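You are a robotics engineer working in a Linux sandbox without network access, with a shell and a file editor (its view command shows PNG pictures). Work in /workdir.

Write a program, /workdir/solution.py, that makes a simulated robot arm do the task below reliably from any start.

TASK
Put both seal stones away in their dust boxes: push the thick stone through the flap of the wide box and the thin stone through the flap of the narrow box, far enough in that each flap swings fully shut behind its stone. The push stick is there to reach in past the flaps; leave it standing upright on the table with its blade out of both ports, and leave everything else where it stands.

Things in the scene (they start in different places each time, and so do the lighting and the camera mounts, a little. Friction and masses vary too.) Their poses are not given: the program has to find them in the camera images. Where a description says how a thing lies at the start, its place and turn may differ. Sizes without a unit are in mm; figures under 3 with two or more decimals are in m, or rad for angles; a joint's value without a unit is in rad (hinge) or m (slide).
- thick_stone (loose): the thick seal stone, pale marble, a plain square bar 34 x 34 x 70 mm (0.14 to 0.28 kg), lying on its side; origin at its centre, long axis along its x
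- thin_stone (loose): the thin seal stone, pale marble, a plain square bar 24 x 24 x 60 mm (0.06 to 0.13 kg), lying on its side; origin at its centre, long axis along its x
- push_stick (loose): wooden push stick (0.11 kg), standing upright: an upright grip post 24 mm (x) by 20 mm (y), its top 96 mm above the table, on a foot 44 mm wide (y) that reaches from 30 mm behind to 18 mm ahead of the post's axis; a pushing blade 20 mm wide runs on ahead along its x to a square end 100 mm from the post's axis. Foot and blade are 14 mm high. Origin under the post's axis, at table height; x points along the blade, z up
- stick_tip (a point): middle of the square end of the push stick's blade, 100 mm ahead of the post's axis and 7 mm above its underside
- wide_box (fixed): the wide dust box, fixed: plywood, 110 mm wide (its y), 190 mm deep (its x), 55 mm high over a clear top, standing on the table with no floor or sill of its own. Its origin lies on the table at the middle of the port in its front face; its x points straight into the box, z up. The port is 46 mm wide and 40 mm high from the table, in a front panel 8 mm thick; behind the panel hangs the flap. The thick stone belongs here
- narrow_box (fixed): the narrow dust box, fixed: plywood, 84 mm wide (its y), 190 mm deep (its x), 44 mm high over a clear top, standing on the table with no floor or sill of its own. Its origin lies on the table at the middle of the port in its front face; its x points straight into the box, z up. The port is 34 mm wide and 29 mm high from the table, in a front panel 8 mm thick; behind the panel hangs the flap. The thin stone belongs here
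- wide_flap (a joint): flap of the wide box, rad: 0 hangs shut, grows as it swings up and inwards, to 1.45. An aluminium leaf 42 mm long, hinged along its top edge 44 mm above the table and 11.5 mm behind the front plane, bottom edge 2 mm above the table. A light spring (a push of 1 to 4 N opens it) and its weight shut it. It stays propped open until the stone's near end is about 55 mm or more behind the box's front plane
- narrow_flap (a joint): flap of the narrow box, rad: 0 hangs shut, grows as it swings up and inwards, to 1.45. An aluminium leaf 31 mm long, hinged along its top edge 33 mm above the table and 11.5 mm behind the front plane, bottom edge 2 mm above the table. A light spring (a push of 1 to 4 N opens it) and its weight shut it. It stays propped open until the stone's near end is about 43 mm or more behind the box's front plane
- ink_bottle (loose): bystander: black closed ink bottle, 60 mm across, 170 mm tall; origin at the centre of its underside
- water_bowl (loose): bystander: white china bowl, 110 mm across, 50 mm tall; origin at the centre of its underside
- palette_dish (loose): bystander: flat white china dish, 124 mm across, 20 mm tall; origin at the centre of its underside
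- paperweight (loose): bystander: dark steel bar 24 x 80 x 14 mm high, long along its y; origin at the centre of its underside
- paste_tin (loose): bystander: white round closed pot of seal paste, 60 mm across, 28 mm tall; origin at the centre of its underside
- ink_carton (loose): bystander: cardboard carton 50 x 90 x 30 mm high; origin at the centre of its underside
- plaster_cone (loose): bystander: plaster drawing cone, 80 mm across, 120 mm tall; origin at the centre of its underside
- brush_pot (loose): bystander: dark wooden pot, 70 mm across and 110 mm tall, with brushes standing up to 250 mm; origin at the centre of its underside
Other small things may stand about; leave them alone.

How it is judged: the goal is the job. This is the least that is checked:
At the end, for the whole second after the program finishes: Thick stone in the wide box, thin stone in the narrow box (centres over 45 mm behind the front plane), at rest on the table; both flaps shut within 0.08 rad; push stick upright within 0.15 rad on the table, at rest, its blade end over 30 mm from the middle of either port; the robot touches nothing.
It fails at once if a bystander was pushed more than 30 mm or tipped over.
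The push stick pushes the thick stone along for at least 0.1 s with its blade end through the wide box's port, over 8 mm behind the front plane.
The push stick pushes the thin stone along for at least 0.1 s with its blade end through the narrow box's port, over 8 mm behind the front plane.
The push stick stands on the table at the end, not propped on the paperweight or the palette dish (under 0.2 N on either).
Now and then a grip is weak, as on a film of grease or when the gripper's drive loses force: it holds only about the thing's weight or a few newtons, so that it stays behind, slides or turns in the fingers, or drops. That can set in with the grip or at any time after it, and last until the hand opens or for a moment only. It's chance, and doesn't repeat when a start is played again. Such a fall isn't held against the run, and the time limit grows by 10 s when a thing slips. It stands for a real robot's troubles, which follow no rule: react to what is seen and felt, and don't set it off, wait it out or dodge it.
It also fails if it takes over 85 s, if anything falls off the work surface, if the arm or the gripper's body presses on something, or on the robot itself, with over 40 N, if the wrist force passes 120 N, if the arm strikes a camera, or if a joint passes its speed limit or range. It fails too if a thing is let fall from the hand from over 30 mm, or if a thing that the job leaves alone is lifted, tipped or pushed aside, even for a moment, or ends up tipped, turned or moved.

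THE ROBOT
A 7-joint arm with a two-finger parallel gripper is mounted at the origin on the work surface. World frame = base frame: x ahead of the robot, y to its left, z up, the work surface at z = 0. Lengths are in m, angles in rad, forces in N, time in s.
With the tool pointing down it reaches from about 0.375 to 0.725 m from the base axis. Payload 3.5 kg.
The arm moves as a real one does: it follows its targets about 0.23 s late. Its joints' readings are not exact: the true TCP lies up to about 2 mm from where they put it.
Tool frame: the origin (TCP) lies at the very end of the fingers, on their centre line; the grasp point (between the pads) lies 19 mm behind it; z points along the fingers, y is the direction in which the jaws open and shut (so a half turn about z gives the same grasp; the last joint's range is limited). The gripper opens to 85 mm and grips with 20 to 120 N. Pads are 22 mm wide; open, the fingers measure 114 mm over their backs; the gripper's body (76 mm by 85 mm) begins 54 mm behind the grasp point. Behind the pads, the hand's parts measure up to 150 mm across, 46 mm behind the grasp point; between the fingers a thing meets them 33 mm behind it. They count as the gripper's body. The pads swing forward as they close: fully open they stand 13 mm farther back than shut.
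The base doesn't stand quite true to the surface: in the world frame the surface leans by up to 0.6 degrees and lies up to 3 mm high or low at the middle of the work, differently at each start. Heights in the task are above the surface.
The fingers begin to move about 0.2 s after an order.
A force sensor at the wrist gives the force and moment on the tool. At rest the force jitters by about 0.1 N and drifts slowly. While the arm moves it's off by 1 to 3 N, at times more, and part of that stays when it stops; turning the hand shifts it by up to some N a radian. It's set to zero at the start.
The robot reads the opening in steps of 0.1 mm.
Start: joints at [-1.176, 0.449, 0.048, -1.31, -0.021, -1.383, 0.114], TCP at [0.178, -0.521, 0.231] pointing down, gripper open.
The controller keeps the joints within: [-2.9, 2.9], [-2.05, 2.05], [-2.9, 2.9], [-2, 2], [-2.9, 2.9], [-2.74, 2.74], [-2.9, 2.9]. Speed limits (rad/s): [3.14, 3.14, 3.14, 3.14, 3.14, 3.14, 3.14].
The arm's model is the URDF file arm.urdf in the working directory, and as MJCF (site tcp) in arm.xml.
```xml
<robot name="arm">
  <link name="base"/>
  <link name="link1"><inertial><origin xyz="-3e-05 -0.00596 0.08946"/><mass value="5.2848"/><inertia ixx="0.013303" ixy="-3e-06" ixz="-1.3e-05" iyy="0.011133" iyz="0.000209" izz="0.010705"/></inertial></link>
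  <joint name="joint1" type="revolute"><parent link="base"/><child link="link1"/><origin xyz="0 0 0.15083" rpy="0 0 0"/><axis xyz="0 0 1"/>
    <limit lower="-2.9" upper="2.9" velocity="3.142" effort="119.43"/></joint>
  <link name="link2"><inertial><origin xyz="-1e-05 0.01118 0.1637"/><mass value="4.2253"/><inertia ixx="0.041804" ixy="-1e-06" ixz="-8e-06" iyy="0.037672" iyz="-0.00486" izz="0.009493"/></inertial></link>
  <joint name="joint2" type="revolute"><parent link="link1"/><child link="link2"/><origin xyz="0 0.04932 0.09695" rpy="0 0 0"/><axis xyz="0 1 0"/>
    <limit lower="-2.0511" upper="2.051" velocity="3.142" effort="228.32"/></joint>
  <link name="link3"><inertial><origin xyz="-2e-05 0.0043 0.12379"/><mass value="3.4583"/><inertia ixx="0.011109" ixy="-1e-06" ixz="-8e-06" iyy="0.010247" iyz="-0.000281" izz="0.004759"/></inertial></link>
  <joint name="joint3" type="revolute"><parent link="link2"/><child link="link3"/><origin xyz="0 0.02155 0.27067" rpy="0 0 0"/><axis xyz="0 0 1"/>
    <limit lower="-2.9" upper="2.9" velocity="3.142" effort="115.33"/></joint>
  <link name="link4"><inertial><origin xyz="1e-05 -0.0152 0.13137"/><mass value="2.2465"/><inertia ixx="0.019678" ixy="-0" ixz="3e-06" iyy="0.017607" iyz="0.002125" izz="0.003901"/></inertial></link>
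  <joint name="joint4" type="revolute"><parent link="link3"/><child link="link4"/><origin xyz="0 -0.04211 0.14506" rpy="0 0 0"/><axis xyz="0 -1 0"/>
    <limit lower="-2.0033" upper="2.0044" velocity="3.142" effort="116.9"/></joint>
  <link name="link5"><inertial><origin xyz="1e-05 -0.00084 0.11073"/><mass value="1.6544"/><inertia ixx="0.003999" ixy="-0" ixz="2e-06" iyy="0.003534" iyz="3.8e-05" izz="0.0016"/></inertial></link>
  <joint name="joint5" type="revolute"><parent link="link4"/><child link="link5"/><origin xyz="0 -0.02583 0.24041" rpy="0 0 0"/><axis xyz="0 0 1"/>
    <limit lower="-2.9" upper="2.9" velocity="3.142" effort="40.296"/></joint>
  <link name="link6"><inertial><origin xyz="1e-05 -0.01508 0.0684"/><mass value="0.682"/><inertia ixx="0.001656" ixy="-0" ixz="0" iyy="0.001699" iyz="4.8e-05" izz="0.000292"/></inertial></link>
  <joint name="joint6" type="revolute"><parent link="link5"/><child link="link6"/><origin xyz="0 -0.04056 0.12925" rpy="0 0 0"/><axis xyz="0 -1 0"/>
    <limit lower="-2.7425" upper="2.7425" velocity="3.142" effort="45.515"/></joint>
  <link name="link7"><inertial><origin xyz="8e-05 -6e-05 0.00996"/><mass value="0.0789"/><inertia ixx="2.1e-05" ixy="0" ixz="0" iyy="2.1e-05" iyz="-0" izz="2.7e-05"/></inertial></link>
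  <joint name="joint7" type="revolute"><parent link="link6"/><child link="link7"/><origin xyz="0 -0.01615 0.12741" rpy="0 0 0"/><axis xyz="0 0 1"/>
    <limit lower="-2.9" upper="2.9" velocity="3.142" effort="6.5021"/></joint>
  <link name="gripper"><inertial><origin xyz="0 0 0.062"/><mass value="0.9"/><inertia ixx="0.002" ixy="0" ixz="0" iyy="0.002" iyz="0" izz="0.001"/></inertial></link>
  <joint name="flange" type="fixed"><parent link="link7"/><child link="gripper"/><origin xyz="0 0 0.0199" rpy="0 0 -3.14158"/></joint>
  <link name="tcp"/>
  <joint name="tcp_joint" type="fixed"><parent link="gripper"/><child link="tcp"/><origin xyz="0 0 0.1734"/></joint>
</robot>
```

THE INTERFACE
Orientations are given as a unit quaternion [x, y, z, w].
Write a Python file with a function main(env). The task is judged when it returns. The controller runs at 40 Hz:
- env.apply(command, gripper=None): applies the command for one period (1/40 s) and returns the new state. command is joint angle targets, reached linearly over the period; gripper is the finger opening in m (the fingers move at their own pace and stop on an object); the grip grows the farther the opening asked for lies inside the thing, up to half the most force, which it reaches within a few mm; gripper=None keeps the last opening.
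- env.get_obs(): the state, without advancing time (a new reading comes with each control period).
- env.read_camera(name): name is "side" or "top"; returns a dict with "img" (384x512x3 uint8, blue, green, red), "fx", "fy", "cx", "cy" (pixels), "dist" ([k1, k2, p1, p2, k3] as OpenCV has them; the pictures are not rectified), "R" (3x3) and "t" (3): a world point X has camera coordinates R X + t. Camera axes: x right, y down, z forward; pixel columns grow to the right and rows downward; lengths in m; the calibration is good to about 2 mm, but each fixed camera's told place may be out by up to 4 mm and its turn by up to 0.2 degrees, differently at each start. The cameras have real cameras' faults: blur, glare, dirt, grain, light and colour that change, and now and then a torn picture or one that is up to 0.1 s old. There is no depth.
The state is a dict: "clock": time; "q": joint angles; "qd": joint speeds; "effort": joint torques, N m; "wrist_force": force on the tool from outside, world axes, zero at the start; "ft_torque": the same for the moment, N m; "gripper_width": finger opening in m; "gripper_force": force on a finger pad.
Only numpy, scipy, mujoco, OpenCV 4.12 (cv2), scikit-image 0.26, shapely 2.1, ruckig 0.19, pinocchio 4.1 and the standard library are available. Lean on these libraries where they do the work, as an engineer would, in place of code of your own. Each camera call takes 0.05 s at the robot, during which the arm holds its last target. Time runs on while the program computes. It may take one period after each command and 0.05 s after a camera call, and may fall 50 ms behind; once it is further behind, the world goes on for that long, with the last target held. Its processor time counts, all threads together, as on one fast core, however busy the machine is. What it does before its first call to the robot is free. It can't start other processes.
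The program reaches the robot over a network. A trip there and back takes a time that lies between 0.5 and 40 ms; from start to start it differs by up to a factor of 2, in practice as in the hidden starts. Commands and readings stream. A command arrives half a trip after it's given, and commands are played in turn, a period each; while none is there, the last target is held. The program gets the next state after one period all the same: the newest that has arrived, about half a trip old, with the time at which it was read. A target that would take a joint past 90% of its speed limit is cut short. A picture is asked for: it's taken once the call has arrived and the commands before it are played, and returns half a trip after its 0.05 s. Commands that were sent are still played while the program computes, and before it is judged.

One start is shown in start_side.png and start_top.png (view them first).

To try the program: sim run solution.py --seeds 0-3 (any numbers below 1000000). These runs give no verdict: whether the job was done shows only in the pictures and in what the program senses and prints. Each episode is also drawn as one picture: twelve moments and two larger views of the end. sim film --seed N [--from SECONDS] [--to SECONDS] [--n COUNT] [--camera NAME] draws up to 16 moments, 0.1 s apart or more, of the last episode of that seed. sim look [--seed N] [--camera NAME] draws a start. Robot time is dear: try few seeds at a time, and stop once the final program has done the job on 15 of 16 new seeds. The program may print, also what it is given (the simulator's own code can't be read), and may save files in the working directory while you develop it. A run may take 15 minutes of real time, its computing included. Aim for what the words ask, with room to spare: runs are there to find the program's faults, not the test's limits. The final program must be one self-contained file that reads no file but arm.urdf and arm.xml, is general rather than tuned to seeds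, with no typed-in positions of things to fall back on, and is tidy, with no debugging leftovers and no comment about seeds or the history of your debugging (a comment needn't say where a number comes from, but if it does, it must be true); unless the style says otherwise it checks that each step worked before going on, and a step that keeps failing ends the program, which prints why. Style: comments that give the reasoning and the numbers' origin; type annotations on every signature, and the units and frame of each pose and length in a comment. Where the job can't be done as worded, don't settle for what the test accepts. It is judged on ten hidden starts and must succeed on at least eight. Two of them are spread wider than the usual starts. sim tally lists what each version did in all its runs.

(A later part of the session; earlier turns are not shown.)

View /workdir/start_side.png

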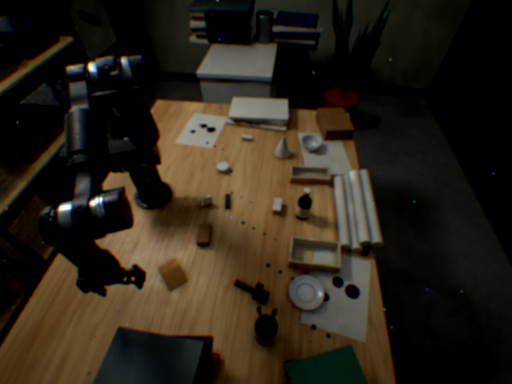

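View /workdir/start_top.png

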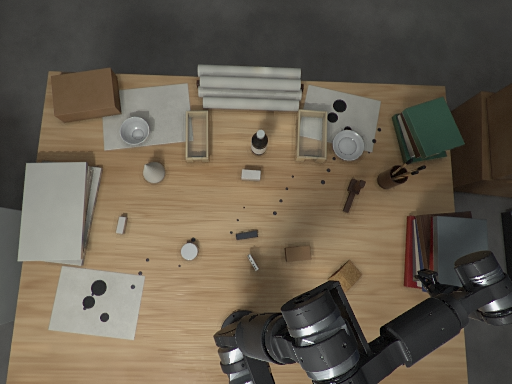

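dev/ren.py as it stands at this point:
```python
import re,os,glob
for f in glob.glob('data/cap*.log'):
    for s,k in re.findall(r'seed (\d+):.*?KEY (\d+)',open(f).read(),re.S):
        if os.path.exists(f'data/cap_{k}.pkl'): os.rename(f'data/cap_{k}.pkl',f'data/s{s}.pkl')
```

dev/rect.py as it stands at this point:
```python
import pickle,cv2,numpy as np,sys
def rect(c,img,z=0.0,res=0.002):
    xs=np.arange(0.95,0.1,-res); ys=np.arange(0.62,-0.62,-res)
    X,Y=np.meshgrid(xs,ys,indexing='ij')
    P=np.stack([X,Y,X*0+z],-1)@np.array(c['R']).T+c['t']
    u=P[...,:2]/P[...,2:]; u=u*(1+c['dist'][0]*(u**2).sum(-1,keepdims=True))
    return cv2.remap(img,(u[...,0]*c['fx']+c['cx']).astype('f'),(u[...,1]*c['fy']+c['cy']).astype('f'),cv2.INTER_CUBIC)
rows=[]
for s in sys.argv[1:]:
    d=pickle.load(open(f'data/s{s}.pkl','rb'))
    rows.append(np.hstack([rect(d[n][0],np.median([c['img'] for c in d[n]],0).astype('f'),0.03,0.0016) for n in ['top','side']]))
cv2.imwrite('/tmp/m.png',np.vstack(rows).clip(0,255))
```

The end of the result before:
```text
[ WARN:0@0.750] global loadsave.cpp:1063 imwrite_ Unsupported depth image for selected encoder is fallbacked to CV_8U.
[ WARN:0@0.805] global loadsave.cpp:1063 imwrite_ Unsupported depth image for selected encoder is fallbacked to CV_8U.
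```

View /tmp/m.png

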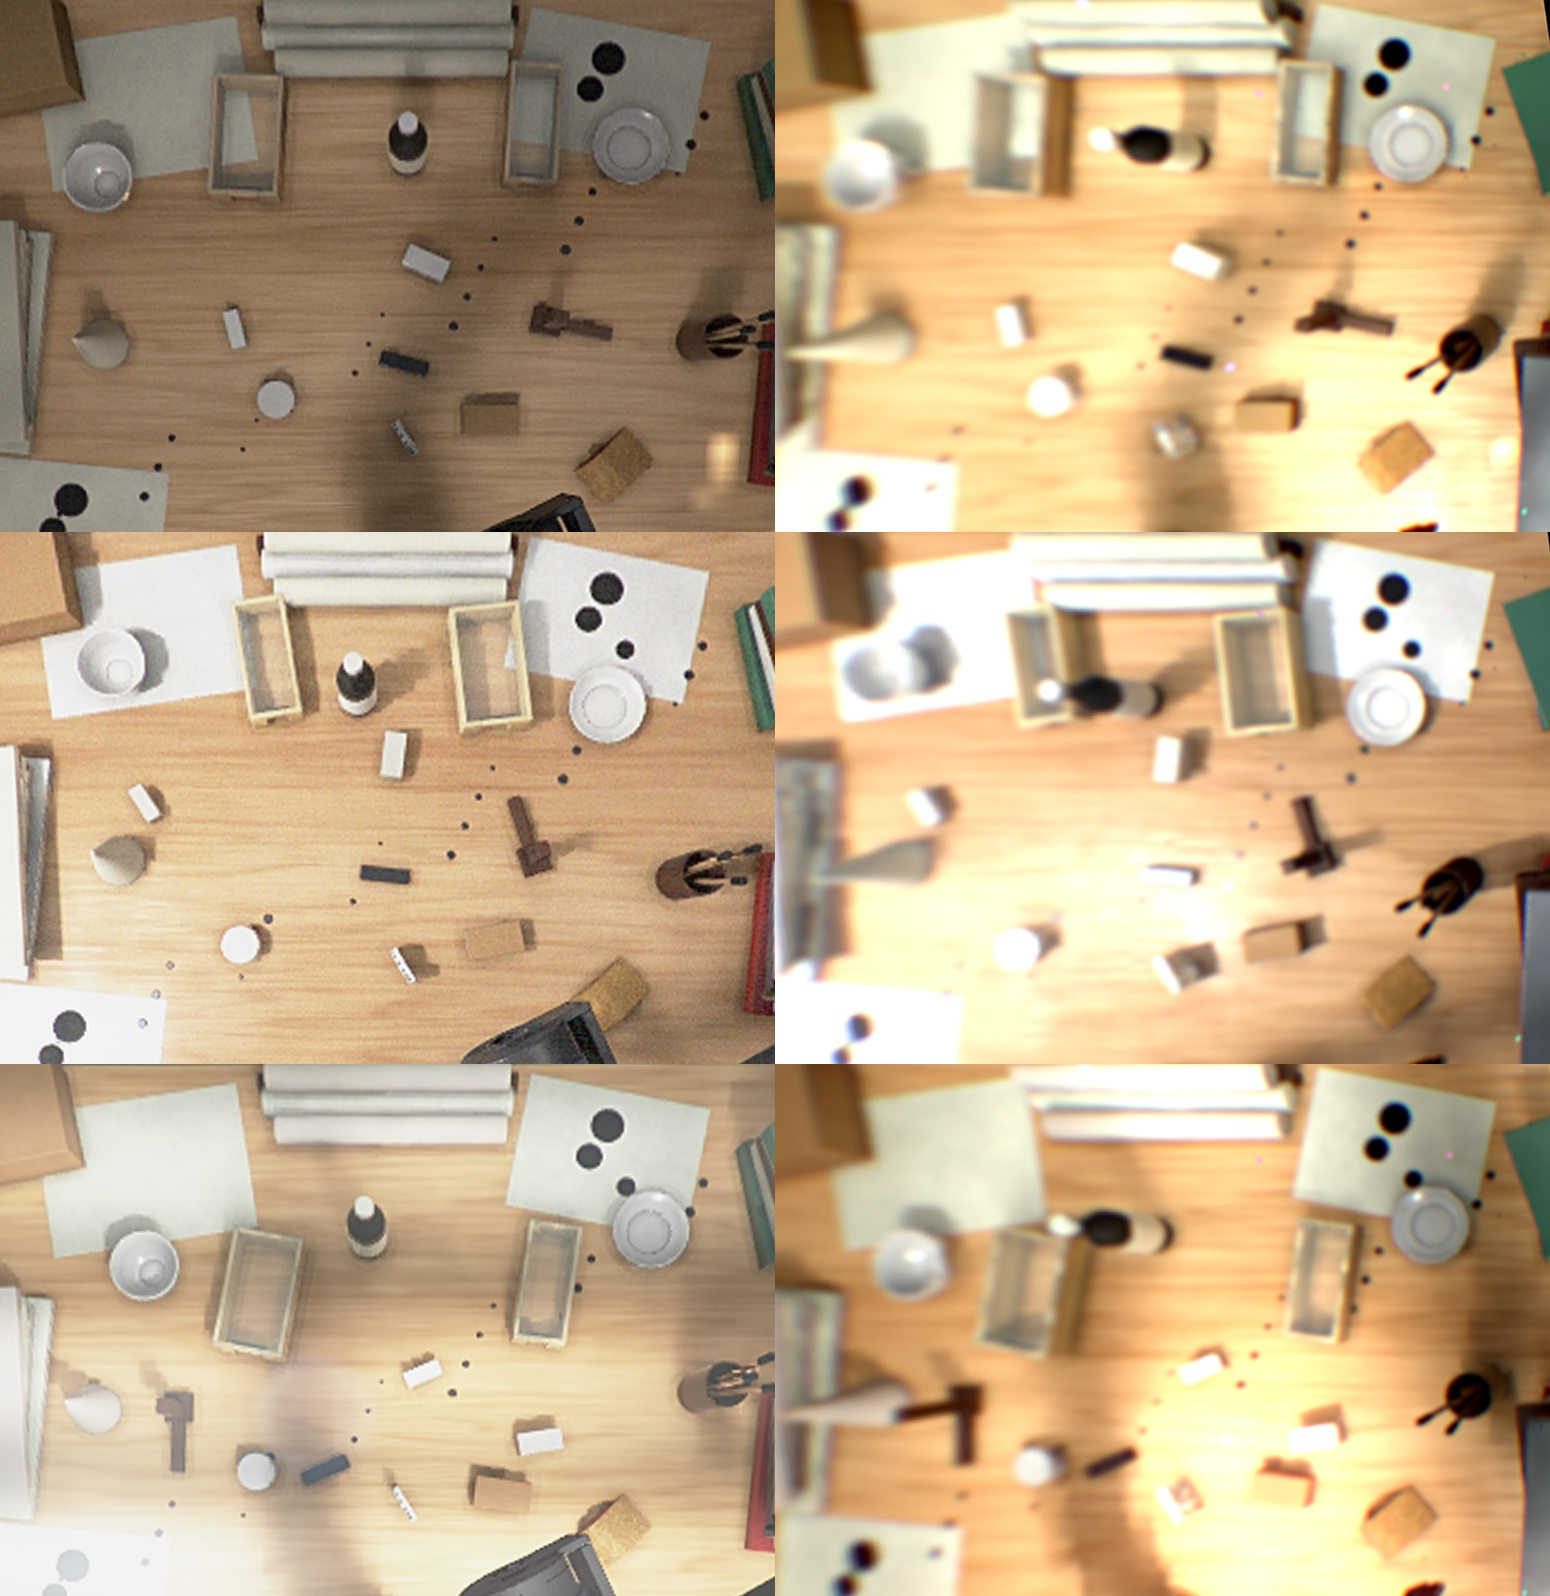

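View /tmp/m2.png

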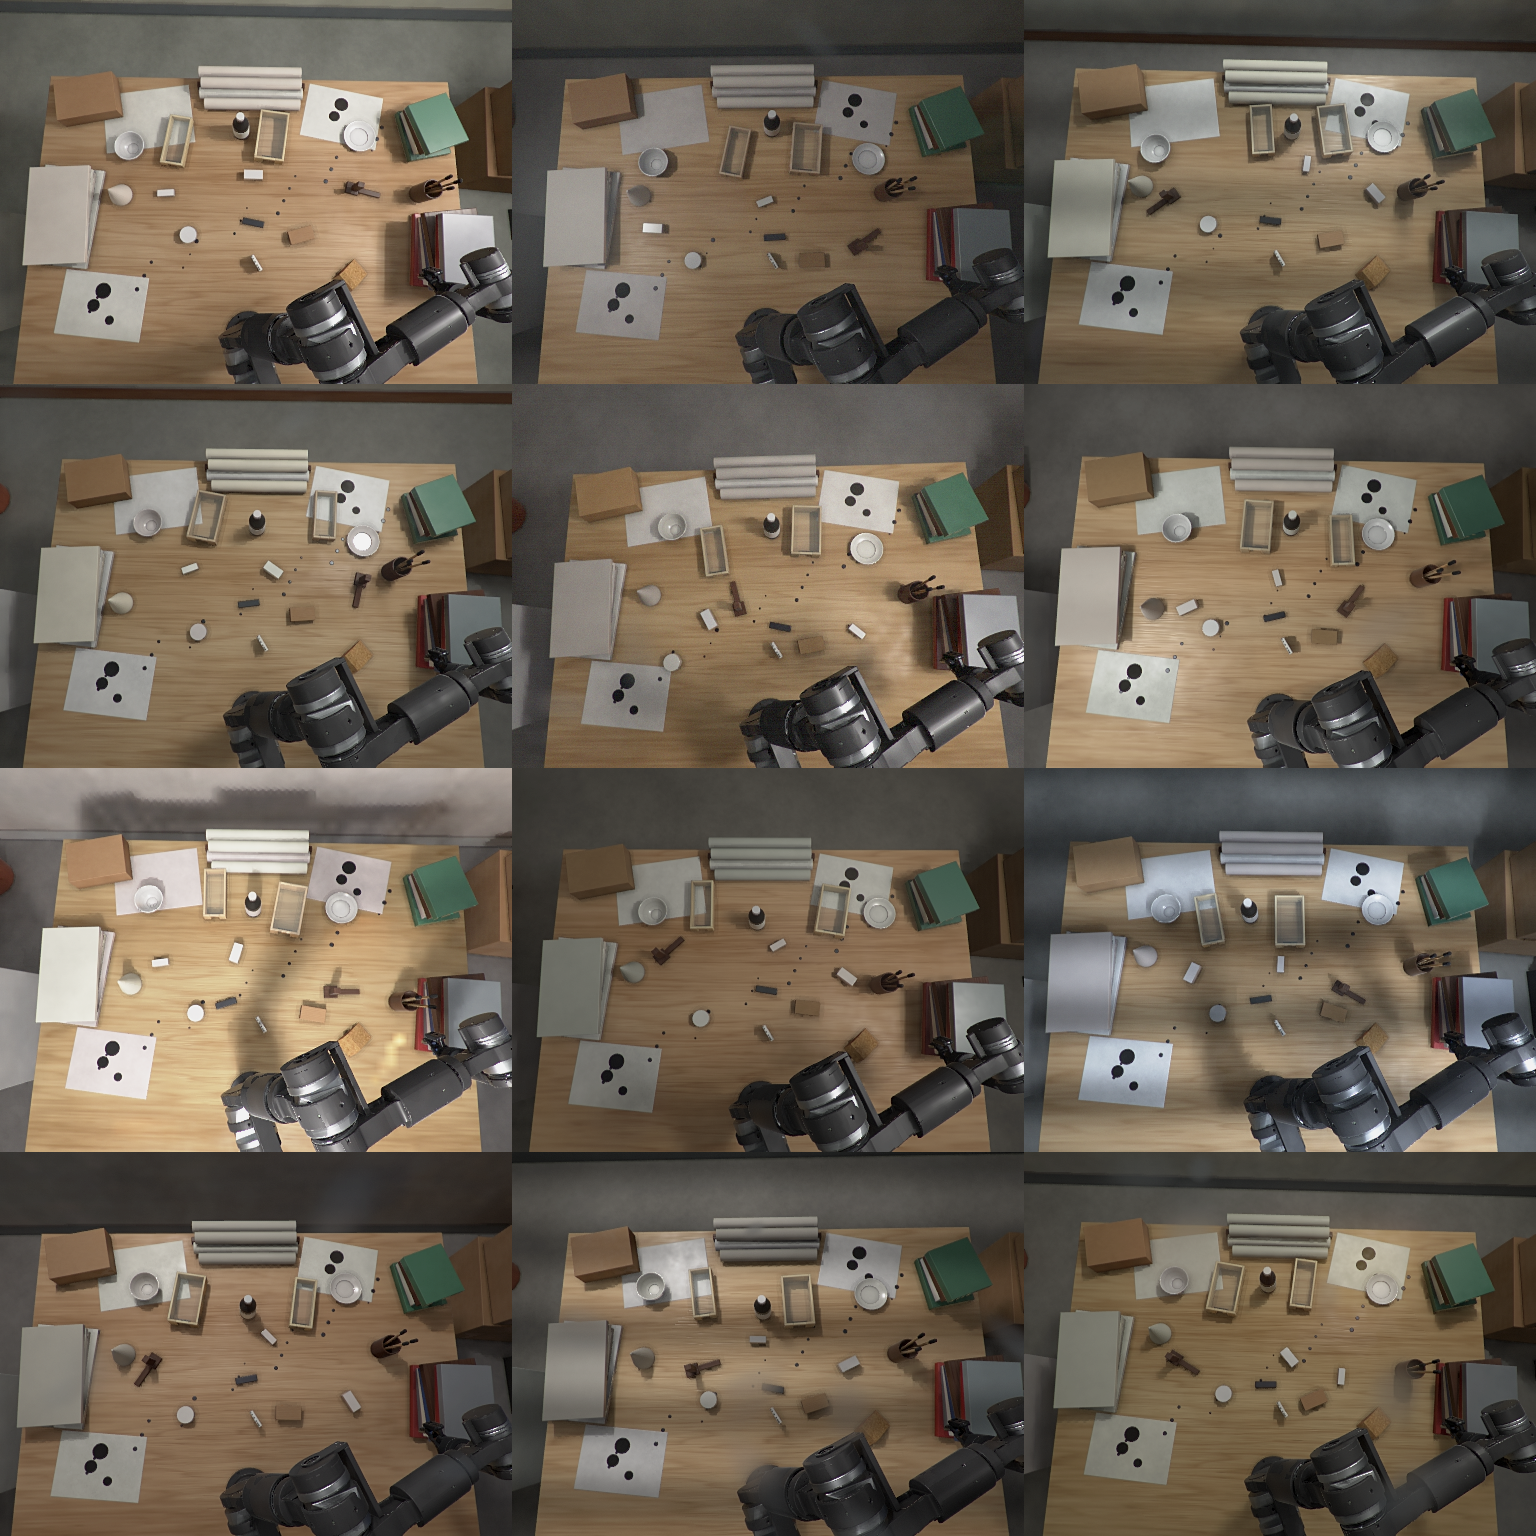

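```bash
cd /workdir; cat > dev/feat.py <<'E'
import pickle,cv2,numpy as np,sys
rows=[]
for s in sys.argv[1:]:
    d=pickle.load(open(f'data/s{s}.pkl','rb'))
    I=np.median([c['img'] for c in d['top']],0).astype('f')[95:255,100:360]
    print([round(float(np.abs(c['img'][95:255,100:360]-I).mean()),1) for c in d['top']],[np.round(cv2.phaseCorrelate(c['img'][95:255,100:360,1].astype('f'),I[...,1].copy())[0],2) for c in d['top']])
    L=np.log(I+8);B,G,R=L[...,0],L[...,1],L[...,2]
    def n(f):
        a,b=np.percentile(f,[1,99.5]); return np.repeat(((f-a)/(b-a)*255)[...,None],3,2)
    rows.append(np.hstack([n(B-R),n(2*G-B),n(3*G-2*R-0.7*B)]))
cv2.imwrite('/tmp/m.png',cv2.resize(np.vstack(rows),None,fx=2.4,fy=2.4,interpolation=cv2.INTER_CUBIC).clip(0,255).astype('u1'))
E
python dev/feat.py 6 9 11 20
(for s in $(seq 100 219); do echo $s $(sim look --seed $s --camera top); done > data/looks.txt 2>&1 &)
```

View /tmp/m.png

```text
[3.4, 3.7, 3.3, 3.3, 3.6, 3.4] [array([0.02, 0.02]), array([-0.  , -0.01]), array([0.01, 0.01]), array([-0.03,  0.01]), array([0.01, 0.02]), array([0.01, 0.02])]
[4.7, 4.7, 4.7, 4.7, 4.7, 4.7] [array([-0.  ,  0.04]), array([-0.01, -0.06]), array([ 0.02, -0.01]), array([ 0.  , -0.01]), array([-0.01, -0.  ]), array([-0.01,  0.02])]
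[10.0, 2.8, 4.9, 11.8, 4.8, 2.9] [array([-0.  , -0.01]), array([ 0.01, -0.01]), array([-0.02,  0.01]), array([-0.03,  0.  ]), array([ 0.01, -0.  ]), array([-0.,  0.])]
[10.5, 3.0, 5.1, 12.1, 5.1, 3.1] [array([-0.  , -0.02]), array([-0.  , -0.01]), array([-0.01, -0.01]), array([0.01, 0.01]), array([ 0.01, -0.02]), array([0.  , 0.01])]
```

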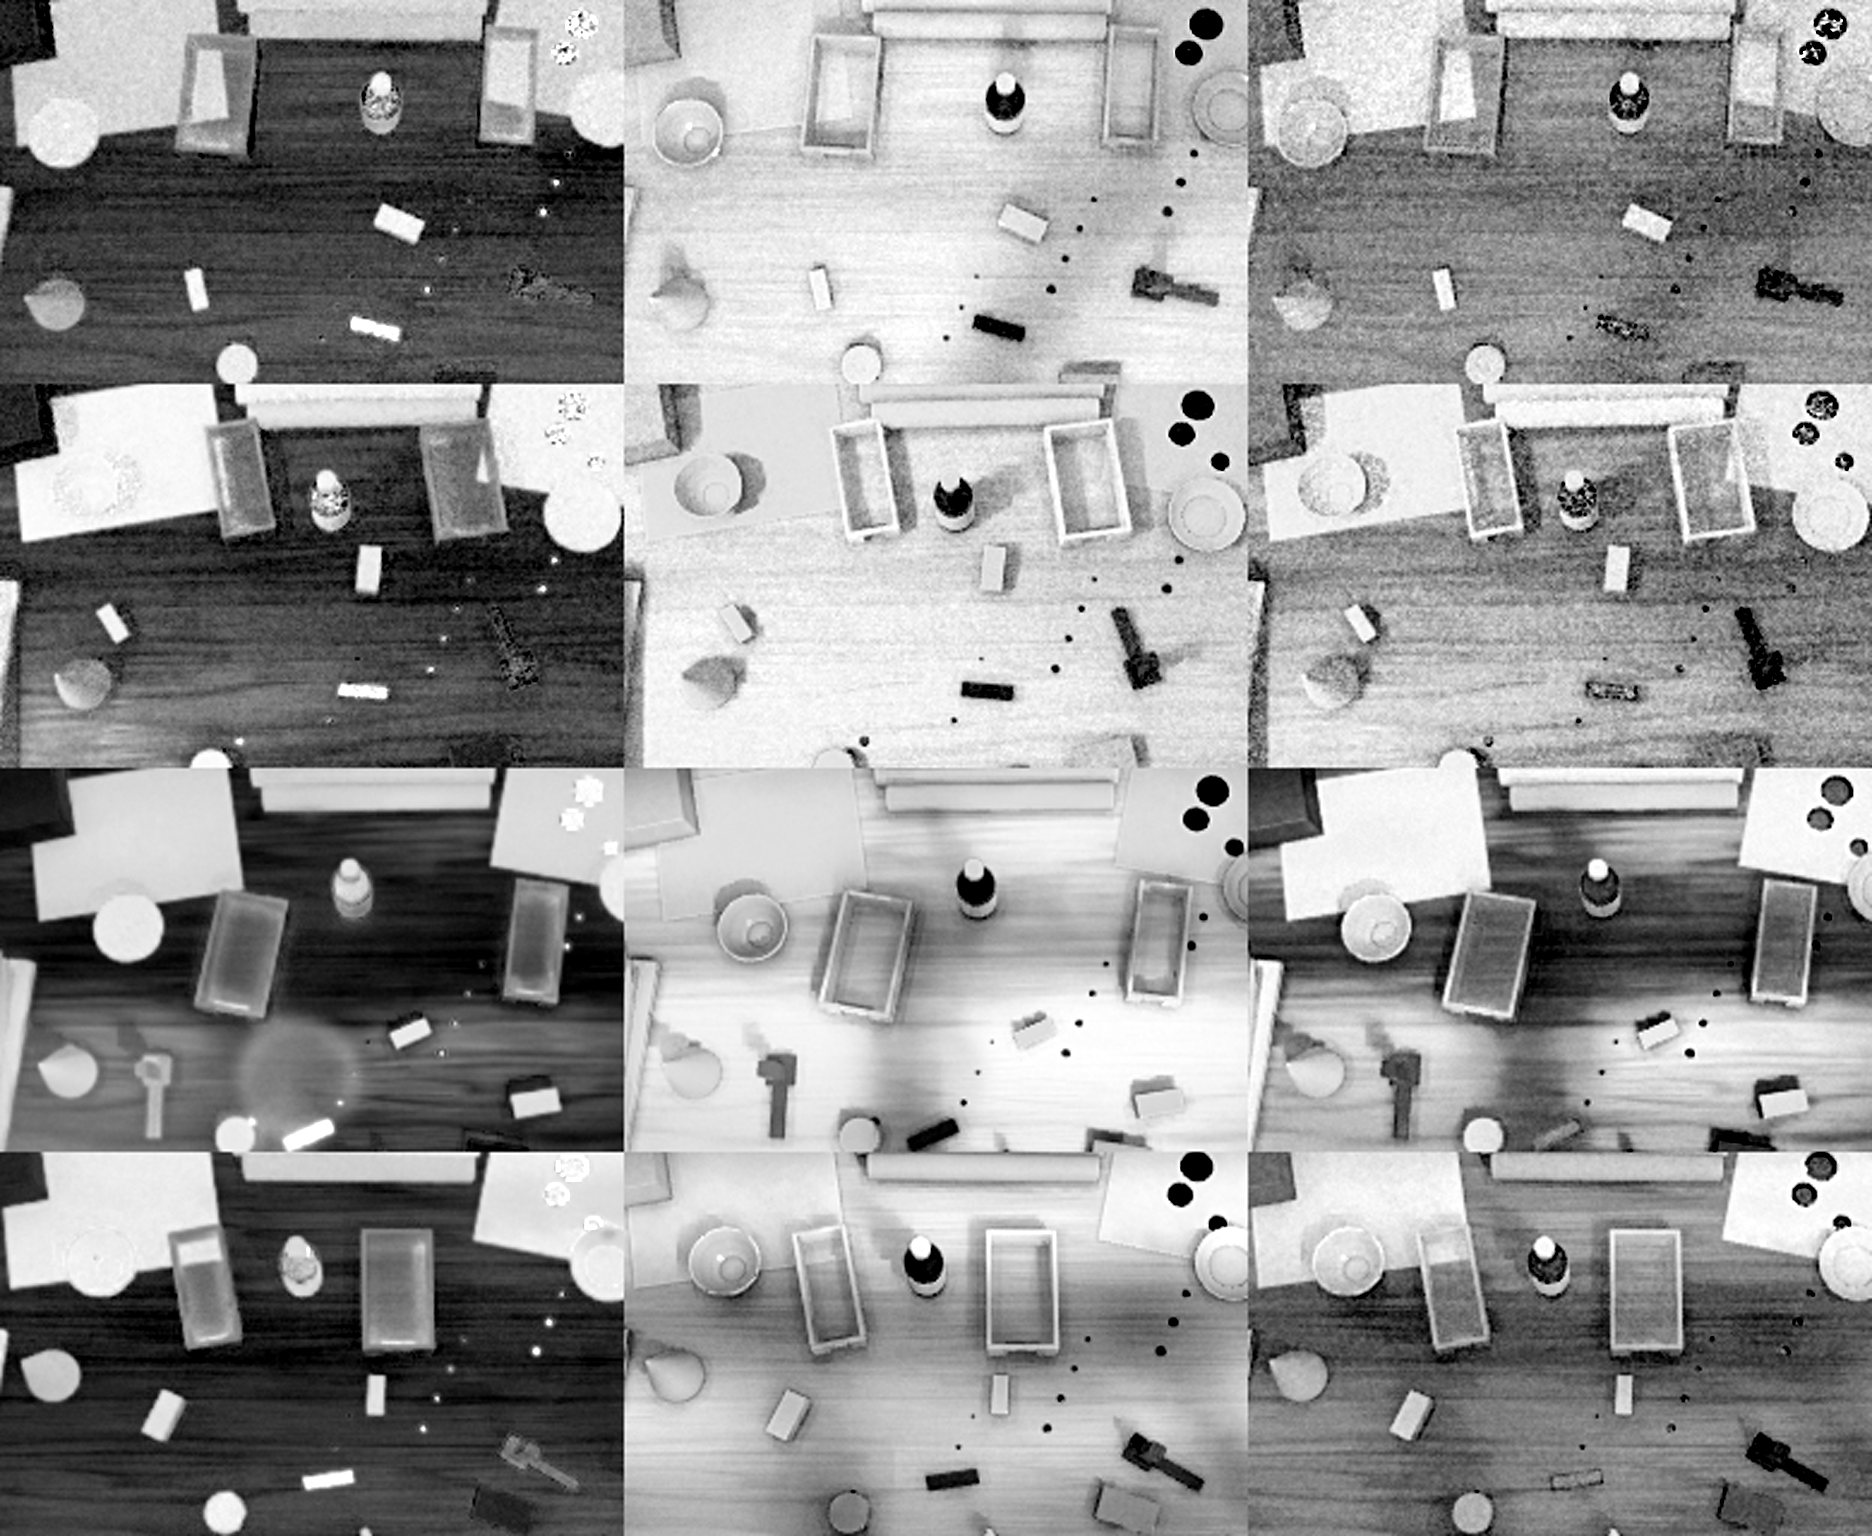

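```bash
cd /workdir; wc -l data/looks.txt; tail -2 data/looks.txt; pgrep -af "sim look"; cat > dev/vision.py <<'E'
from __future__ import annotations
import itertools
from dataclasses import dataclass
from typing import Any
import cv2
import numpy as np
import shapely
from scipy import ndimage
Array = np.ndarray

def wrap(a, period=2*np.pi): return (a+period/2)%period-period/2
def compose(frame, local):
    frame, local = np.asarray(frame, float), np.asarray(local, float)
    c, s = np.cos(frame[..., 2]), np.sin(frame[..., 2])
    return np.stack([frame[..., 0] + c * local[..., 0] - s * local[..., 1],
                     frame[..., 1] + s * local[..., 0] + c * local[..., 1],
                     frame[..., 2] + local[..., 2]], -1)
def relative(frame, pose):
    return compose([0, 0, -frame[2]], np.asarray(pose) - [frame[0], frame[1], 0])
def placed(pose, points):
    out = compose(pose, points); out[..., 2] = points[..., 2]; return out
def cuboid(x0,x1,width,z1,z0=0.0,y=0.0):
    return np.array(list(itertools.product((x0,x1),(y-width/2,y+width/2),(z0,z1))))
def turned(*rings):
    a=np.linspace(0,2*np.pi,16,endpoint=False)
    return np.vstack([np.c_[r*np.cos(a),r*np.sin(a),np.full(16,z)] for r,z in rings])

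PALE=(1.0,0.0,-0.55); GREY=(1.0,0.0,-1.0); BROWN=(0.3,-1.5,0.6); DARK=(0.0,-0.5,-0.5); PLY=(-0.4,1.2,0.2)
@dataclass(frozen=True, eq=False)
class Shape:
    name: str
    parts: tuple
    level: float
    tone: tuple
    yaws: Array
def rim(width,h):
    w=0.008
    return (cuboid(0,w,width,h,h),cuboid(0.19-w,0.19,width,h,h),cuboid(0,0.19,w,h,h,(width-w)/2),cuboid(0,0.19,w,h,h,-(width-w)/2))
R=lambda *a: np.radians(np.arange(*a))
THICK=Shape('thick',(cuboid(-.035,.035,.034,.034),),.03,PALE,R(0,180,15))
THIN=Shape('thin',(cuboid(-.03,.03,.024,.024),),.02,PALE,R(0,180,15))
STICK=Shape('stick',(cuboid(-.03,.018,.044,.014),cuboid(0,.1,.02,.014),cuboid(-.012,.012,.02,.096)),.008,BROWN,R(0,360,10))
WIDE=Shape('wide',rim(.11,.055),.055,PLY,R(-45,46,3))
NARROW=Shape('narrow',rim(.084,.044),.044,PLY,R(-45,46,3))
BOTTLE=Shape('bottle',(turned((.03,0),(.03,.12)),turned((.014,.12),(.014,.17))),.05,GREY,R(1))
CONE=Shape('cone',(turned((.04,0),(.001,.12)),),0.,GREY,R(1))
POT=Shape('pot',(turned((.035,0),(.035,.11)),),.03,DARK,R(1))
TIN=Shape('tin',(turned((.03,0),(.03,.028)),),.02,PALE,R(1))
WEIGHT=Shape('weight',(cuboid(-.012,.012,.08,.014),),.01,DARK,R(0,180,15))
CARTON=Shape('carton',(cuboid(-.025,.025,.09,.03),),.02,BROWN,R(0,180,15))
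ALL=[THICK,THIN,STICK,WIDE,NARROW,BOTTLE,CONE,POT,TIN,WEIGHT,CARTON]
CELL=0.003
GX=np.arange(0.2,1.0,CELL); GY=np.arange(-0.66,0.66,CELL)
GRID=np.stack(np.meshgrid(GX,GY,indexing='ij'),-1).astype('f')
class View:
    def __init__(self, shots):
        s=shots[0]
        self.R=np.array(s['R']); self.t=np.array(s['t']); self.dist=np.array(s['dist'])
        self.f=np.array([s['fx'],s['fy']]); self.c=np.array([s['cx'],s['cy']])
        logs=np.log(np.array([s['img'] for s in shots],'f')+12)
        gain=logs[:,::4,::4].mean((1,2),keepdims=True)
        self.log=np.median(logs-gain+gain.mean(0),0)
    def project(self,P):
        p=P@self.R.T+self.t
        x,y=p[...,0]/p[...,2],p[...,1]/p[...,2]
        k1,k2,p1,p2,k3=self.dist
        r2=x*x+y*y; g=1+r2*(k1+r2*(k2+r2*k3))
        return (np.stack([x*g+2*p1*x*y+p2*(r2+2*x*x),y*g+p1*(r2+2*y*y)+2*p2*x*y],-1)*self.f+self.c).astype('f')
    def tone(self,w): return self.log@np.array(w,'f')
    def plan(self,img,z):
        return sample(img,self.project(np.dstack([GRID,np.full(GRID.shape[:2],z)])))
    def outline(self,shape,pose):
        pts,nrm,hulls=[],[],[]
        for part in shape.parts:
            px=self.project(placed(pose,part))
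            idx=cv2.convexHull(px,returnPoints=False)[:,0]
            hulls.append(shapely.Polygon(px[idx]))
            for a,b in zip(idx,np.roll(idx,-1)):
                e=px[b]-px[a]; L=np.hypot(*e); n=int(round(L/1.3))
                if n:
                    pts.append(part[a]+((np.arange(n)+.5)/n)[:,None]*(part[b]-part[a])); nrm.append(np.tile([e[1]/L,-e[0]/L],(n,1)))
        pts,nrm=np.vstack(pts),np.vstack(nrm).astype('f')
        out=self.project(placed(pose,pts))+0.3*nrm
        keep=~shapely.contains_xy(shapely.union_all(hulls),out)
        return pts[keep],nrm[keep]
    def candidates(self,shape,n=5):
        f=cv2.GaussianBlur(self.plan(self.tone(shape.tone),shape.level),(0,0),0.7)
        gx,gy=np.gradient(f); m=np.sqrt(gx*gx+gy*gy+0.04**2)
        div=-(np.gradient(gx/m,axis=0)+np.gradient(gy/m,axis=1))
        foot=shapely.union_all([shapely.MultiPoint(p[:,:2]).convex_hull for p in shape.parts])
        mid=np.array([(foot.bounds[0]+foot.bounds[2])/2,0,0])
        h=int(shapely.minimum_bounding_radius(foot)/CELL)+2
        k=np.stack(np.meshgrid(*[np.arange(-h,h+1)*CELL]*2,[0],indexing='ij'),-1)[:,:,0]
        shapely.prepare(foot)
        sc=np.array([cv2.filter2D(div,-1,shapely.contains_xy(foot,(compose([0,0,-y],k)+mid)[...,:2]).astype('f')) for y in shape.yaws])*CELL/foot.length
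        best=sc.max(0); out=[]
        for _ in range(n):
            i,j=np.unravel_index(best.argmax(),best.shape)
            out.append(compose([GX[i],GY[j],shape.yaws[sc[:,i,j].argmax()]],-mid))
            cv2.circle(best,(int(j),int(i)),6,-1,-1)
        return out
    def refine(self,shape,pose,tone=None,steps=(.003,.0015,.0007,.0003),soft=0.1):
        img=self.tone(tone or shape.tone)
        allp=np.vstack(shape.parts); mid=np.array([(allp[:,0].max()+allp[:,0].min())/2,0,0]); rad=np.hypot(*(allp-mid)[:,:2].T).max()
        a=np.arange(-2,3)
        lat=np.array(list(itertools.product(a,a,a/rad if len(shape.yaws)>1 else [0])))
        for st in steps:
            pts,nrm=self.outline(shape,pose)
            tr=compose(compose(pose,mid+lat*st),-mid)
            px=self.project(placed(tr[:,None],pts))
            d=sample(img,px-0.7*nrm)-sample(img,px+0.7*nrm)
            s=(d/np.hypot(d,soft)).mean(1); b=s.argmax(); pose=tr[b]
        return float(s[b]),pose
def sample(img,px): return cv2.remap(img,px,None,cv2.INTER_CUBIC,borderMode=cv2.BORDER_REPLICATE)
E
cat > dev/tv.py <<'E'
import sys,pickle,time; sys.path.insert(0,'dev')
from vision import *
cv2.setNumThreads(1)
ims=[]
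for s in range(24):
    d=pickle.load(open(f'data/s{s}.pkl','rb')); t=time.process_time(); v=View(d['top'])
    im=cv2.resize((np.exp(v.log)-12).clip(0,255).astype('u1'),None,fx=1.5,fy=1.5,interpolation=cv2.INTER_CUBIC); line=''
    for sh in ALL:
        r=sorted([v.refine(sh,p) for p in v.candidates(sh)],key=lambda a:-a[0])
        o=[a for a in r if np.hypot(*(a[1]-r[0][1])[:2])>0.02]
        line+=f' {sh.name} {r[0][0]:.2f}/{o[0][0] if o else 0:.2f}'
        p=(v.project(placed(r[0][1],v.outline(sh,r[0][1])[0]))+.5)*1.5
        for q in p: im[int(q[1]),int(q[0])]=(0,0,255)
        cv2.putText(im,sh.name,tuple(p.max(0).astype(int).tolist()),0,0.35,(255,0,0))
    print(s,line,round(time.process_time()-t,2)); ims.append(im[130:420,120:680])
for k in range(2): cv2.imwrite(f'/tmp/m{k}.png',np.vstack([np.hstack(ims[k*12+i*3:k*12+i*3+3]) for i in range(4)]))
E
OMP_NUM_THREADS=1 python dev/tv.py
```

View /tmp/m0.png

```text
120 data/looks.txt
218 picture: /workdir/pics/look_132.png
219 picture: /workdir/pics/look_133.png
0  thick 0.36/0.31 thin 0.42/0.38 stick 0.20/0.16 wide 0.12/0.11 narrow 0.13/0.11 bottle 0.07/0.03 cone 0.27/0.25 pot 0.29/0.26 tin 0.40/0.13 weight 0.39/0.28 carton 0.28/0.25 1.33
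1  thick 0.10/0.07 thin 0.12/0.12 stick 0.14/0.14 wide 0.11/0.10 narrow 0.13/0.11 bottle 0.10/0.08 cone 0.21/0.19 pot 0.26/0.17 tin 0.15/0.13 weight 0.35/0.34 carton 0.32/0.25 1.01
2  thick 0.39/0.16 thin 0.19/0.18 stick 0.28/0.23 wide 0.10/0.09 narrow 0.14/0.11 bottle 0.21/0.05 cone 0.28/0.25 pot 0.34/0.33 tin 0.22/0.16 weight 0.40/0.39 carton 0.33/0.29 1.08
3  thick 0.35/0.21 thin 0.49/0.17 stick 0.13/0.12 wide 0.14/0.14 narrow 0.12/0.11 bottle 0.13/0.10 cone 0.26/0.23 pot 0.27/0.19 tin 0.49/0.08 weight 0.35/0.32 carton 0.38/0.24 1.23
4  thick 0.19/0.07 thin 0.31/0.28 stick 0.13/0.13 wide 0.14/0.08 narrow 0.12/0.10 bottle 0.06/0.06 cone 0.19/0.19 pot 0.40/0.38 tin 0.27/0.09 weight 0.29/0.26 carton 0.25/0.24 1.13
5  thick 0.40/0.32 thin 0.48/0.46 stick 0.16/0.16 wide 0.11/0.08 narrow 0.15/0.14 bottle 0.11/0.08 cone 0.26/0.24 pot 0.36/0.25 tin 0.48/0.36 weight 0.56/0.28 carton 0.24/0.24 1.02
6  thick 0.44/0.33 thin 0.60/0.52 stick 0.19/0.18 wide 0.15/0.11 narrow 0.20/0.12 bottle 0.22/0.09 cone 0.33/0.30 pot 0.28/0.15 tin 0.33/0.22 weight 0.37/0.21 carton 0.24/0.24 1.13
7  thick 0.30/0.22 thin 0.46/0.38 stick 0.15/0.12 wide 0.13/0.13 narrow 0.12/0.11 bottle 0.12/0.11 cone 0.29/0.28 pot 0.23/0.13 tin 0.43/0.19 weight 0.38/0.36 carton 0.22/0.19 1.19
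8  thick 0.17/0.13 thin 0.28/0.26 stick 0.29/0.17 wide 0.18/0.15 narrow 0.12/0.11 bottle 0.08/0.07 cone 0.28/0.11 pot 0.32/0.25 tin 0.24/0.04 weight 0.38/0.37 carton 0.34/0.30 1.08
9  thick 0.51/0.48 thin 0.53/0.50 stick 0.31/0.15 wide 0.15/0.11 narrow 0.13/0.13 bottle 0.25/0.23 cone 0.37/0.31 pot 0.31/0.27 tin 0.49/0.24 weight 0.35/0.33 carton 0.39/0.34 0.96
10  thick 0.41/0.35 thin 0.47/0.32 stick 0.17/0.16 wide 0.10/0.09 narrow 0.10/0.09 bottle 0.11/0.10 cone 0.26/0.25 pot 0.45/0.27 tin 0.51/0.42 weight 0.36/0.33 carton 0.32/0.26 0.94
11  thick 0.24/0.23 thin 0.23/0.22 stick 0.18/0.12 wide 0.13/0.10 narrow 0.13/0.09 bottle 0.10/0.07 cone 0.12/0.12 pot 0.26/0.24 tin 0.26/0.22 weight 0.51/0.46 carton 0.22/0.20 1.03
12  thick 0.33/0.21 thin 0.31/0.19 stick 0.19/0.16 wide 0.10/0.08 narrow 0.21/0.13 bottle 0.15/0.11 cone 0.23/0.21 pot 0.39/0.32 tin 0.19/0.17 weight 0.32/0.32 carton 0.31/0.28 0.93
13  thick 0.32/0.19 thin 0.44/0.22 stick 0.33/0.23 wide 0.16/0.11 narrow 0.11/0.10 bottle 0.13/0.12 cone 0.32/0.26 pot 0.37/0.26 tin 0.38/0.16 weight 0.34/0.28 carton 0.30/0.24 0.92
14  thick 0.21/0.13 thin 0.21/0.18 stick 0.21/0.17 wide 0.13/0.11 narrow 0.22/0.16 bottle 0.06/0.06 cone 0.19/0.18 pot 0.40/0.34 tin 0.11/0.09 weight 0.34/0.26 carton 0.36/0.30 0.95
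15  thick 0.24/0.21 thin 0.42/0.32 stick 0.30/0.18 wide 0.11/0.09 narrow 0.11/0.10 bottle 0.14/0.11 cone 0.20/0.18 pot 0.33/0.22 tin 0.18/0.13 weight 0.36/0.24 carton 0.32/0.21 1.0
16  thick 0.14/0.12 thin 0.43/0.20 stick 0.30/0.14 wide 0.14/0.12 narrow 0.16/0.11 bottle 0.21/0.15 cone 0.25/0.23 pot 0.45/0.20 tin 0.22/0.17 weight 0.42/0.35 carton 0.34/0.34 0.91
17  thick 0.09/0.09 thin 0.32/0.21 stick 0.38/0.16 wide 0.10/0.09 narrow 0.10/0.09 bottle 0.08/0.06 cone 0.26/0.26 pot 0.30/0.25 tin 0.38/0.06 weight 0.41/0.29 carton 0.28/0.23 0.96
18  thick 0.10/0.08 thin 0.16/0.11 stick 0.16/0.14 wide 0.18/0.10 narrow 0.18/0.10 bottle 0.20/0.06 cone 0.22/0.22 pot 0.14/0.14 tin 0.17/-0.02 weight 0.30/0.30 carton 0.27/0.11 0.93
19  thick 0.25/0.16 thin 0.31/0.20 stick 0.25/0.18 wide 0.10/0.09 narrow 0.13/0.10 bottle 0.11/0.11 cone 0.16/0.14 pot 0.24/0.13 tin 0.11/0.11 weight 0.32/0.24 carton 0.25/0.23 0.97
20  thick 0.12/0.09 thin 0.16/0.14 stick 0.20/0.20 wide 0.12/0.10 narrow 0.13/0.12 bottle 0.07/0.04 cone 0.17/0.11 pot 0.46/0.39 tin 0.11/0.11 weight 0.46/0.43 carton 0.39/0.38 1.02
21  thick 0.48/0.42 thin 0.45/0.41 stick 0.32/0.15 wide 0.13/0.10 narrow 0.16/0.13 bottle 0.12/0.11 cone 0.29/0.27 pot 0.17/0.13 tin 0.48/0.34 weight 0.41/0.37 carton 0.35/0.27 0.88
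22  thick 0.14/0.14 thin 0.21/0.18 stick 0.13/0.09 wide 0.11/0.10 narrow 0.12/0.10 bottle 0.14/0.07 cone 0.28/0.27 pot 0.21/0.18 tin 0.49/0.18 weight 0.47/0.33 carton 0.24/0.21 0.86
23  thick 0.18/0.16 thin 0.20/0.14 stick 0.23/0.16 wide 0.14/0.12 narrow 0.15/0.10 bottle 0.06/0.05 cone 0.21/0.14 pot 0.26/0.25 tin 0.18/0.14 weight 0.38/0.34 carton 0.33/0.26 0.9
```

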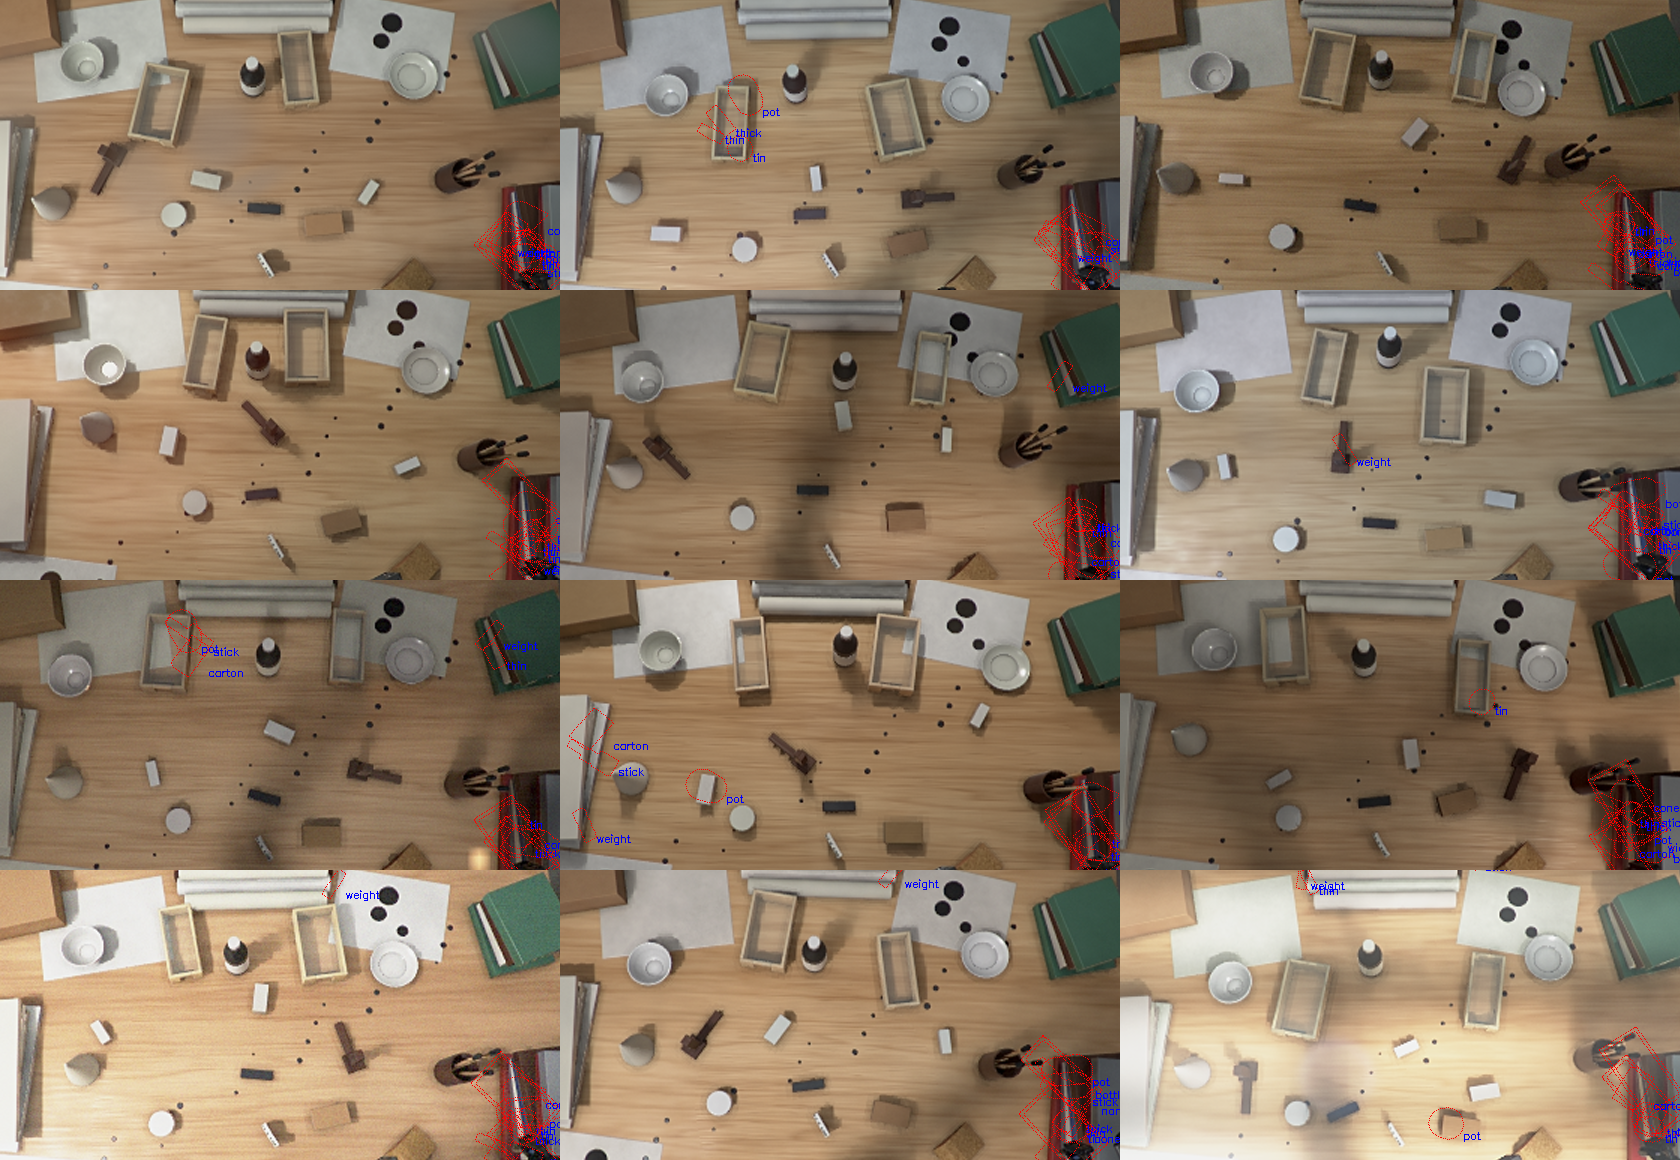

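```bash
cd /workdir; cat > /tmp/d.py <<'E'
import sys,pickle,inspect; sys.path.insert(0,'dev')
from vision import *
d=pickle.load(open('data/s1.pkl','rb')); v=View(d['top']); shape=THICK
f=cv2.GaussianBlur(v.plan(v.tone(shape.tone),shape.level),(0,0),0.7)
gx,gy=np.gradient(f); m=np.sqrt(gx*gx+gy*gy+0.04**2)
div=-(np.gradient(gx/m,axis=0)+np.gradient(gy/m,axis=1))
print(v.dist,f.shape,div.dtype,np.isnan(div).any())
s=cv2.filter2D(div,-1,np.ones((11,23),'f'))/68
print(s.max(),v.candidates(shape))
n=lambda a:cv2.normalize(a,None,0,255,cv2.NORM_MINMAX).astype('u1')
cv2.imwrite('/tmp/m.png',np.hstack([n(f),n(div),n(s)]))
i,j=np.unravel_index(s.argmax(),s.shape); print(v.refine(shape,np.array([GX[i],GY[j],1.57])))
foot=shapely.union_all([shapely.MultiPoint(p[:,:2]).convex_hull for p in shape.parts]);print(foot,shapely.minimum_bounding_radius(foot))
h=14;k=np.stack(np.meshgrid(*[np.arange(-h,h+1)*CELL]*2,[0],indexing='ij'),-1)[:,:,0]
r=shapely.contains_xy(foot,k[...,:2]);print(k.shape,r.shape,r.sum())
E
python /tmp/d.py
```

View /tmp/m.png

```text
[-0.  0.  0.  0.  0.] (267, 440) float32 False
0.9220489 [array([0.614     , 0.264     , 0.78539816]), array([0.56      , 0.267     , 0.78539816]), array([0.593     , 0.264     , 0.78539816]), array([0.563     , 0.189     , 0.78539816]), array([0.635     , 0.264     , 0.78539816])]
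(0.8995328545570374, array([0.33129877, 0.37915789, 1.47233911]))
POLYGON ((-0.035 -0.017, -0.035 0.017, 0.035 0.017, 0.035 -0.017, -0.035 -0.017)) 0.03891015291668744
(29, 29, 3) (29, 2) 11
```

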